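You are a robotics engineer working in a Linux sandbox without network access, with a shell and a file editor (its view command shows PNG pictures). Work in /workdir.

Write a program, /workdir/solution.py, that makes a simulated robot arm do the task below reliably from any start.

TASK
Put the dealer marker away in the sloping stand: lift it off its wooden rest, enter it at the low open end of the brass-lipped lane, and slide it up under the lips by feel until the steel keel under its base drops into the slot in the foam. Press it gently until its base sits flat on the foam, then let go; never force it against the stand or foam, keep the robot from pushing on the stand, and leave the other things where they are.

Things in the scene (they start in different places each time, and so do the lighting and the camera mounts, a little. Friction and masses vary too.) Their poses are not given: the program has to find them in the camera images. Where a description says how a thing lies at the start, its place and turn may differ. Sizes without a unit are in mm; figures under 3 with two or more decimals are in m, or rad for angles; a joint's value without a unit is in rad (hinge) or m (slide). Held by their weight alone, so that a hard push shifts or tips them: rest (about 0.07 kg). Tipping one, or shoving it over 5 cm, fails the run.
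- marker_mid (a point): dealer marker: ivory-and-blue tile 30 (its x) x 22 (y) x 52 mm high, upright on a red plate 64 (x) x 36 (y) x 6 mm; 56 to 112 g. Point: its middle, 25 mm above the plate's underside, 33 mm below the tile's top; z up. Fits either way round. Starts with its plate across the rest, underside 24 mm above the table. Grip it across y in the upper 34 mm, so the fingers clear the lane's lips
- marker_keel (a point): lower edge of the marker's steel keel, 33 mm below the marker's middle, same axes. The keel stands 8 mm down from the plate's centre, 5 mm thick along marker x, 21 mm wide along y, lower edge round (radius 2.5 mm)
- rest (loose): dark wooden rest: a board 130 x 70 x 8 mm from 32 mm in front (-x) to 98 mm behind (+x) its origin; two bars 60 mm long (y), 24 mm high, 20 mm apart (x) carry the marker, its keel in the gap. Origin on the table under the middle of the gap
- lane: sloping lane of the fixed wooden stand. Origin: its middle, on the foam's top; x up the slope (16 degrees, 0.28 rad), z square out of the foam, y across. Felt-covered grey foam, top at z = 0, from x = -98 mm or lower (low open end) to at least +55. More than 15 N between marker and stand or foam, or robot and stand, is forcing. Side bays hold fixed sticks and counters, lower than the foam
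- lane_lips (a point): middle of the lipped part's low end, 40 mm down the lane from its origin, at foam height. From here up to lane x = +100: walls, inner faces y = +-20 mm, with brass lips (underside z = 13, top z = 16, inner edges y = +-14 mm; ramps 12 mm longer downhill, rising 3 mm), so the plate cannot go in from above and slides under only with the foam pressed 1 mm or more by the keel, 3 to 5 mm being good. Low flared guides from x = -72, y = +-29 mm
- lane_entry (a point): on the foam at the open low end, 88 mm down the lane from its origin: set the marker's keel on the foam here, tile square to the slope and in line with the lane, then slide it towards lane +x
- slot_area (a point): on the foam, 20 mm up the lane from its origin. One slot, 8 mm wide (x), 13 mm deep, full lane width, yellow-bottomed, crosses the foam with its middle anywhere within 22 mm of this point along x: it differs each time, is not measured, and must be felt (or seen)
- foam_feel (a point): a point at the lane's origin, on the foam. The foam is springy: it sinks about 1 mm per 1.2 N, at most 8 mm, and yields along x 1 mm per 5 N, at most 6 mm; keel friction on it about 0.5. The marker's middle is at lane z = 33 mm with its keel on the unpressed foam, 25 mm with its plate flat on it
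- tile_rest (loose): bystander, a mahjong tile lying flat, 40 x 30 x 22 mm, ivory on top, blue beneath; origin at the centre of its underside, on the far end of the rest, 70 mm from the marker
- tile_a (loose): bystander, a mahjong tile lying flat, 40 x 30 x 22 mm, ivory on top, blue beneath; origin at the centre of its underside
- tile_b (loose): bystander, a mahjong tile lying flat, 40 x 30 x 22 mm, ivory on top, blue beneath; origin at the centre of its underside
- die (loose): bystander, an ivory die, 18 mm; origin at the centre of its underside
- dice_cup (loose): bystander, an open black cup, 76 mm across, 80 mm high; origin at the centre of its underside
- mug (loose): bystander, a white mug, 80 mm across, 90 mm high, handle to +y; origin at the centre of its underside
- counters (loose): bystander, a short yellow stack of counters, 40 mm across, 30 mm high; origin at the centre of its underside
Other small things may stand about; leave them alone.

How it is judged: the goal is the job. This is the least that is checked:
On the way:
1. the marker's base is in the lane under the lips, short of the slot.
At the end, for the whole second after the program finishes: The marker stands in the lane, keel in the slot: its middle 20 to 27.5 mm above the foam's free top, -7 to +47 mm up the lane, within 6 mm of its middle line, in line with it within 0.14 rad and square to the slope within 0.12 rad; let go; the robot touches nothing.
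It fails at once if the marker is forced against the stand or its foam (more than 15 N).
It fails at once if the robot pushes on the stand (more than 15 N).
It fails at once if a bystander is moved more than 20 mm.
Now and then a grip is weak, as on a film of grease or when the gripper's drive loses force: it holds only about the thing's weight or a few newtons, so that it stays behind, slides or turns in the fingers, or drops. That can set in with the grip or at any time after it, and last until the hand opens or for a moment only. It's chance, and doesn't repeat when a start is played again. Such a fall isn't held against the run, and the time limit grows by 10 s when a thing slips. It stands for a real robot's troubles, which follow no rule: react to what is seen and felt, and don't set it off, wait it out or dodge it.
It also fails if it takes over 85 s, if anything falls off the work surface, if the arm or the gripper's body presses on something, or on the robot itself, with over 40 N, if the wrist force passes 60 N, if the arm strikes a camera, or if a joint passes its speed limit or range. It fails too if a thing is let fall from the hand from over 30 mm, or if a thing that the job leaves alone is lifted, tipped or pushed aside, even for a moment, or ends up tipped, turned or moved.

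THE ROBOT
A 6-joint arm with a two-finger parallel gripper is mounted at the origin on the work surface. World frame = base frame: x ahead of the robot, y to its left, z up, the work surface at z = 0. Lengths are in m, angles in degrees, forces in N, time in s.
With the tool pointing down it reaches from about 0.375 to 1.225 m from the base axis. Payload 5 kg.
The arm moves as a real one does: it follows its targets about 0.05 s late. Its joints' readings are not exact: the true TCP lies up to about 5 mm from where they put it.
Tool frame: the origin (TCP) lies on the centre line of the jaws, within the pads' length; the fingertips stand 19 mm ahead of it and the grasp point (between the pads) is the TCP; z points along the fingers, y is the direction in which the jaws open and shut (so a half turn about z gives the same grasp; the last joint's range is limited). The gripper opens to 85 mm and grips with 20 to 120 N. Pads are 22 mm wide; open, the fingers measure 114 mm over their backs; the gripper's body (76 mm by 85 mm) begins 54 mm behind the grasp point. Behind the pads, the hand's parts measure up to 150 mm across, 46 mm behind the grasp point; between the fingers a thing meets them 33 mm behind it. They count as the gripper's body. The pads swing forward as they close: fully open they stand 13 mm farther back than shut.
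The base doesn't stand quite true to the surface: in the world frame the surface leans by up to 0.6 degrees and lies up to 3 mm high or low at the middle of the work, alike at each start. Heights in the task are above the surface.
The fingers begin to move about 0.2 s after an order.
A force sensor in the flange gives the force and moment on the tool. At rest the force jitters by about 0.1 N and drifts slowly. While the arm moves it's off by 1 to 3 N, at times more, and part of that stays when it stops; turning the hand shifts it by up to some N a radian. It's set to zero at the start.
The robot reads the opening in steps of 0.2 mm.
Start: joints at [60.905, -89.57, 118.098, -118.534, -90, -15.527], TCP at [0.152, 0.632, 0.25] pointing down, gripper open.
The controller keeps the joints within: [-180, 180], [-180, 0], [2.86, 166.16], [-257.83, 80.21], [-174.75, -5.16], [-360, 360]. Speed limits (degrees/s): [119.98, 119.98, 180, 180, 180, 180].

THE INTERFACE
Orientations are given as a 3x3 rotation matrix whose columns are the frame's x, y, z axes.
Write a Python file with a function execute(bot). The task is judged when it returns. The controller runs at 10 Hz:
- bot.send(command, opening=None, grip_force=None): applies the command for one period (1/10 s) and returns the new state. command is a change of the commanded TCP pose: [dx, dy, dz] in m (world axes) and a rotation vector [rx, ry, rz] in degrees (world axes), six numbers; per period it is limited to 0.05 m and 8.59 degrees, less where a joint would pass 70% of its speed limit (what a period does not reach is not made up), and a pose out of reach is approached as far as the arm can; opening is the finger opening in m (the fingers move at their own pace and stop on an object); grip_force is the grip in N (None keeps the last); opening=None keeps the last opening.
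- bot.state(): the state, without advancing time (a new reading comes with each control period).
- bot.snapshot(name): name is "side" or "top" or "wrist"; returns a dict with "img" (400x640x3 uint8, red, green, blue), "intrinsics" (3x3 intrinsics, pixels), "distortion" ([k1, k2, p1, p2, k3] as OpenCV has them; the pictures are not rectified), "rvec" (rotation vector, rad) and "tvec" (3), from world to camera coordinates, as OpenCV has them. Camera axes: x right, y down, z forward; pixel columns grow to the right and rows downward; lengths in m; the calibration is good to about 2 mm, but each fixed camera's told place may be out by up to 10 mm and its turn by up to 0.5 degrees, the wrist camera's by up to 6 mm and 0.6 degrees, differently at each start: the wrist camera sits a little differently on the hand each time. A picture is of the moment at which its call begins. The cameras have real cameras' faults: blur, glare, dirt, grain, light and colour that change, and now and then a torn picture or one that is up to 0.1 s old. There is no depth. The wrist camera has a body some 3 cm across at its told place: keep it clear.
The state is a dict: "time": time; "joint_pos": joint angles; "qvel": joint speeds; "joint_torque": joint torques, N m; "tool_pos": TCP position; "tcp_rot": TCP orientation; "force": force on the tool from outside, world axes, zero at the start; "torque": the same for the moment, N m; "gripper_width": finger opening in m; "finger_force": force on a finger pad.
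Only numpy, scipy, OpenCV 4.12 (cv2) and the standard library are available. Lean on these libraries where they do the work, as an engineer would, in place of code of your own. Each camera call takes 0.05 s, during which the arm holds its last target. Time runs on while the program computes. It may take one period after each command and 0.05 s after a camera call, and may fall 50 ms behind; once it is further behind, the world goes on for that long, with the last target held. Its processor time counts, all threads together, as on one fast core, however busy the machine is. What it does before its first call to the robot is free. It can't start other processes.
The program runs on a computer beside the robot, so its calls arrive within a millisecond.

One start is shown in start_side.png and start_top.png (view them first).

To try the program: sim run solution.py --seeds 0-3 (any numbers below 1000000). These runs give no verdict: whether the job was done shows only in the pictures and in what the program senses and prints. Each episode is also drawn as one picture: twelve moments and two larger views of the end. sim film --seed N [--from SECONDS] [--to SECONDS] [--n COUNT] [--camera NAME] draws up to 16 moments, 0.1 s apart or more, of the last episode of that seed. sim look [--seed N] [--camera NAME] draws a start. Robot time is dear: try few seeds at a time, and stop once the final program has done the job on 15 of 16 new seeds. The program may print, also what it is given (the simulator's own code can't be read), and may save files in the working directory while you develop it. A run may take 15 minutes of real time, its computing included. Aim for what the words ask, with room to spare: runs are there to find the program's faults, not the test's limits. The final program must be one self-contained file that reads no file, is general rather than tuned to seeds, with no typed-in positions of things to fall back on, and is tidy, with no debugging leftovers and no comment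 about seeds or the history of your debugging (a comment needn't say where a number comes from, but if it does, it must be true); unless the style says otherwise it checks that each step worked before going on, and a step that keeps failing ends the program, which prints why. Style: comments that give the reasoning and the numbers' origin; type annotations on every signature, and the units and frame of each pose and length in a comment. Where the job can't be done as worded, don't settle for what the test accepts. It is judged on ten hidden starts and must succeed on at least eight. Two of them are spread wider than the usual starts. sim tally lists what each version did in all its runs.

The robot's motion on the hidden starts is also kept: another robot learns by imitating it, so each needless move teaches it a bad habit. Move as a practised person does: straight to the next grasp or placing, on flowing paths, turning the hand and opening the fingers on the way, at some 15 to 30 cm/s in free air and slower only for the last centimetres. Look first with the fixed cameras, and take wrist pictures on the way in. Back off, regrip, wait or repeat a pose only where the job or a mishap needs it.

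View /workdir/start_side.png

View /workdir/start_top.png

```bash
cd /workdir; ls -la; sim --help; sim run --help; sim look --help; sim film --help; nproc; python3 -c "import cv2,scipy,numpy;print(cv2.__version__,scipy.__version__,numpy.__version__)"; python3 -c "import matplotlib"
```

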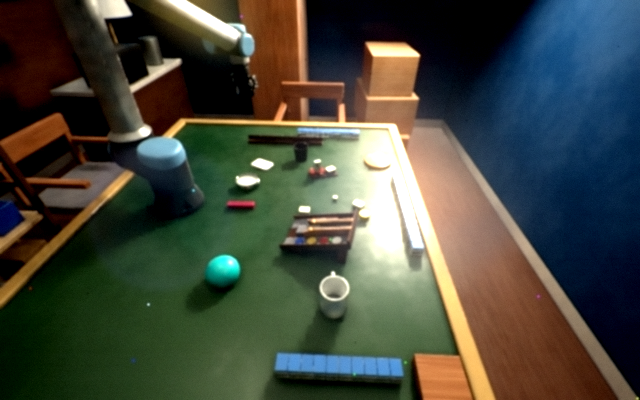

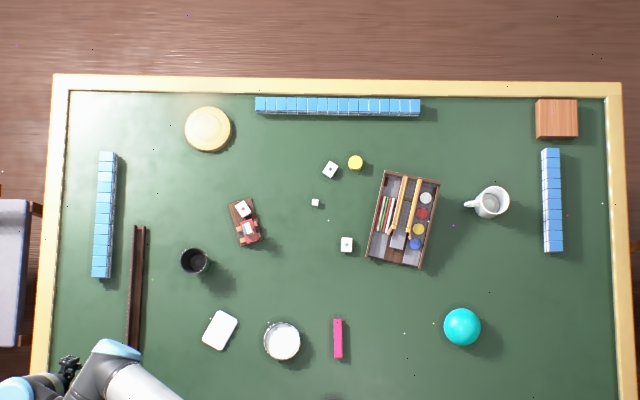

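```text
total 596
drwxr-xr-x  3 agent agent   4096 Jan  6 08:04 .
drwxr-xr-x 23 root  root    4096 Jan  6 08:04 ..
drwxr-xr-x  2 agent agent   4096 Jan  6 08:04 pics
-rw-r--r--  1 agent agent 342387 Jan  1  1970 start_side.png
-rw-r--r--  1 agent agent 253801 Jan  1  1970 start_top.png
usage: sim [-h] {run,look,film,tally} ...

positional arguments:
  {run,look,film,tally}

options:
  -h, --help            show this help message and exit
usage: sim run [-h] [--seeds SEEDS] [--film] program

positional arguments:
  program

options:
  -h, --help     show this help message and exit
  --seeds SEEDS
  --film
usage: sim look [-h] [--seed SEED] [--camera CAMERA]

options:
  -h, --help       show this help message and exit
  --seed SEED
  --camera CAMERA
usage: sim film [-h] [--seed SEED] [--from START] [--to STOP] [--n N]
                [--camera CAMERA]

options:
  -h, --help       show this help message and exit
  --seed SEED
  --from START
  --to STOP
  --n N
  --camera CAMERA
4
4.12.0 1.16.1 2.3.5
Traceback (most recent call last):
  File "<string>", line 1, in <module>
    import matplotlib
ModuleNotFoundError: No module named 'matplotlib'
```

```bash
cd /workdir; mkdir -p data dev; cat > dev/grab.py <<'E'
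import pickle, numpy as np, os
def execute(bot):
    d={n:bot.snapshot(n) for n in ("top","side","wrist")}
    d['state']=bot.state()
    k=len(os.listdir('/workdir/data'))
    pickle.dump(d,open(f'/workdir/data/g{k}.pkl','wb'))
    np.set_printoptions(precision=4,suppress=True)
    print(k)
    import cv2
    for n in ("top","side","wrist"):
        s=d[n];R=cv2.Rodrigues(np.array(s['rvec']))[0]
        print(n,s['intrinsics'],s['distortion'],'C',-R.T@s['tvec'],'R',R.T)
    print(d['state'])
E
time sim run dev/grab.py --seeds 0-1; ls data pics; sim look --seed 2; sim tally
```

```text
seed 0: ran (1.45 s)
  peaks (forces smoothed over 0.04 s; joint_speed as a share of its limit): {'wrist_N': 0.03, 'joint_speed': 0.0}
  printed:
    0
    top [[662.2   0.  337.2]
     [  0.  662.2 217.1]
     [  0.    0.    1. ]] [0.0486 0.     0.     0.     0.    ] C [ 0.3363 -0.0061  1.9182] R [[ 0.0082 -0.9911  0.1327]
     [-1.     -0.0087 -0.0031]
     [ 0.0043 -0.1326 -0.9912]]
    side [[293.1111   0.     323.3667]
     [  0.     293.1111 195.9222]
     [  0.       0.       1.    ]] [0. 0. 0. 0. 0.] C [ 0.6276 -0.9182  0.7887] R [[ 0.9993 -0.0003 -0.0384]
     [ 0.0299 -0.6197  0.7843]
     [-0.0241 -0.7848 -0.6192]]
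    wrist [[406.15     0.     325.0722]
     [  0.     406.15   189.9333]
     [  0.       0.       1.    ]] [0. 0. 0. 0. 0.] C [0.1572 0.7167 0.3743] R [[ 0.9722 -0.2214 -0.0761]
     [-0.2341 -0.9191 -0.3169]
     [ 0.0002  0.3259 -0.9454]]
    {'time': 0.15, 'joint_pos': array([  60.9052,  -89.5705,  118.0984, -118.5333,  -90.0004,  -15.5266]), 'qvel': array([ 0.0493, -0.1146, -0.1717,  0.074 ,  0.076 , -0.0362]), 'joint_torque': array([ -0.4325, -41.483 , -41.5803,  -4.1009,  -0.0365,  -0.0426]), 'tool_pos': array([0.1525, 0.6319, 0.2503]), 'tcp_rot': array([[ 0.2346,  0.9721,  0.0001],
           [ 0.9721, -0.2346,  0.0001],
           [ 0.0001,  0.    , -1.    ]]), 'force': array([-0.0221,  0.1108, -0.1054]), 'torque': array([ 0.0144, -0.0083, -0.0059]), 'finger_force': 0.0, 'gripper_width': 0.085428}
seed 1: ran (1.45 s)
  peaks (forces smoothed over 0.04 s; joint_speed as a share of its limit): {'wrist_N': 0.03, 'joint_speed': 0.0}
  printed:
    1
    top [[662.2   0.  337.2]
     [  0.  662.2 217.1]
     [  0.    0.    1. ]] [0.0486 0.     0.     0.     0.    ] C [0.3305 0.016  1.8969] R [[ 0.0145 -0.9905  0.1367]
     [-0.9998 -0.0166 -0.014 ]
     [ 0.0161 -0.1365 -0.9905]]
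    side [[293.1111   0.     323.3667]
     [  0.     293.1111 195.9222]
     [  0.       0.       1.    ]] [0. 0. 0. 0. 0.] C [ 0.6441 -0.9212  0.7849] R [[ 0.9976  0.0265 -0.0635]
     [ 0.0665 -0.6082  0.791 ]
     [-0.0176 -0.7934 -0.6085]]
    wrist [[406.15     0.     325.0722]
     [  0.     406.15   189.9333]
     [  0.       0.       1.    ]] [0. 0. 0. 0. 0.] C [0.1572 0.7167 0.3743] R [[ 0.9722 -0.2214 -0.0761]
     [-0.2341 -0.9191 -0.3169]
     [ 0.0002  0.3259 -0.9454]]
    {'time': 0.15, 'joint_pos': array([  60.9054,  -89.5705,  118.098 , -118.5332,  -90.0008,  -15.5272]), 'qvel': array([-0.1047, -0.1439, -0.0382, -0.1266, -0.1199,  0.1255]), 'joint_torque': array([ -0.6084, -41.5741, -41.4807,  -4.0958,  -0.001 ,   0.0782]), 'tool_pos': array([0.1525, 0.6319, 0.2503]), 'tcp_rot': array([[ 0.2346,  0.9721,  0.0001],
           [ 0.9721, -0.2346,  0.0001],
           [ 0.0001,  0.    , -1.    ]]), 'force': array([ 0.1387, -0.0405,  0.0074]), 'torque': array([-0.0053,  0.0035, -0.0058]), 'finger_force': 0.0, 'gripper_width': 0.085428}
2 run
data:
g0.pkl
g1.pkl

pics:
picture: /workdir/pics/look_1.png
version 1, dev/grab.py: 2 runs, on seeds 0-1; peak wrist force 0 N, highest fall 0 mm, largest shift of a thing to be left alone 0 mm
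The program as it stands hasn't run.

real	0m7.591s
user	0m0.040s
sys	0m0.009s
```

View /workdir/pics/look_1.png

```bash
cd /workdir; for s in 3 4 5 6 7 8; do sim look --seed $s --camera top; done; python3 -c "
import cv2,glob
for f in sorted(glob.glob('pics/*')): print(f,cv2.imread(f).shape)"
```

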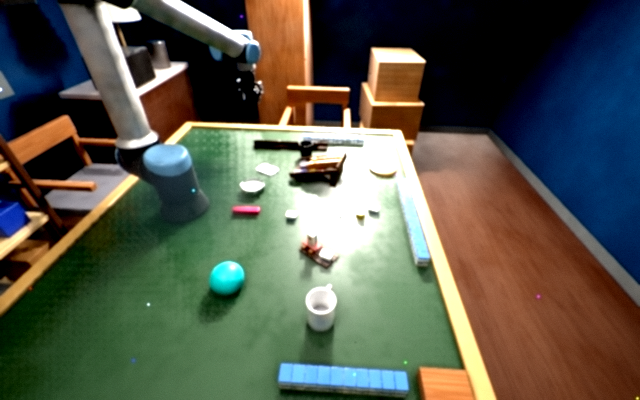

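```text
picture: /workdir/pics/look_2.png
picture: /workdir/pics/look_3.png
picture: /workdir/pics/look_4.png
picture: /workdir/pics/look_5.png
picture: /workdir/pics/look_6.png
picture: /workdir/pics/look_7.png
pics/look_1.png (400, 640, 3)
pics/look_2.png (400, 640, 3)
pics/look_3.png (400, 640, 3)
pics/look_4.png (400, 640, 3)
pics/look_5.png (400, 640, 3)
pics/look_6.png (400, 640, 3)
pics/look_7.png (400, 640, 3)
```

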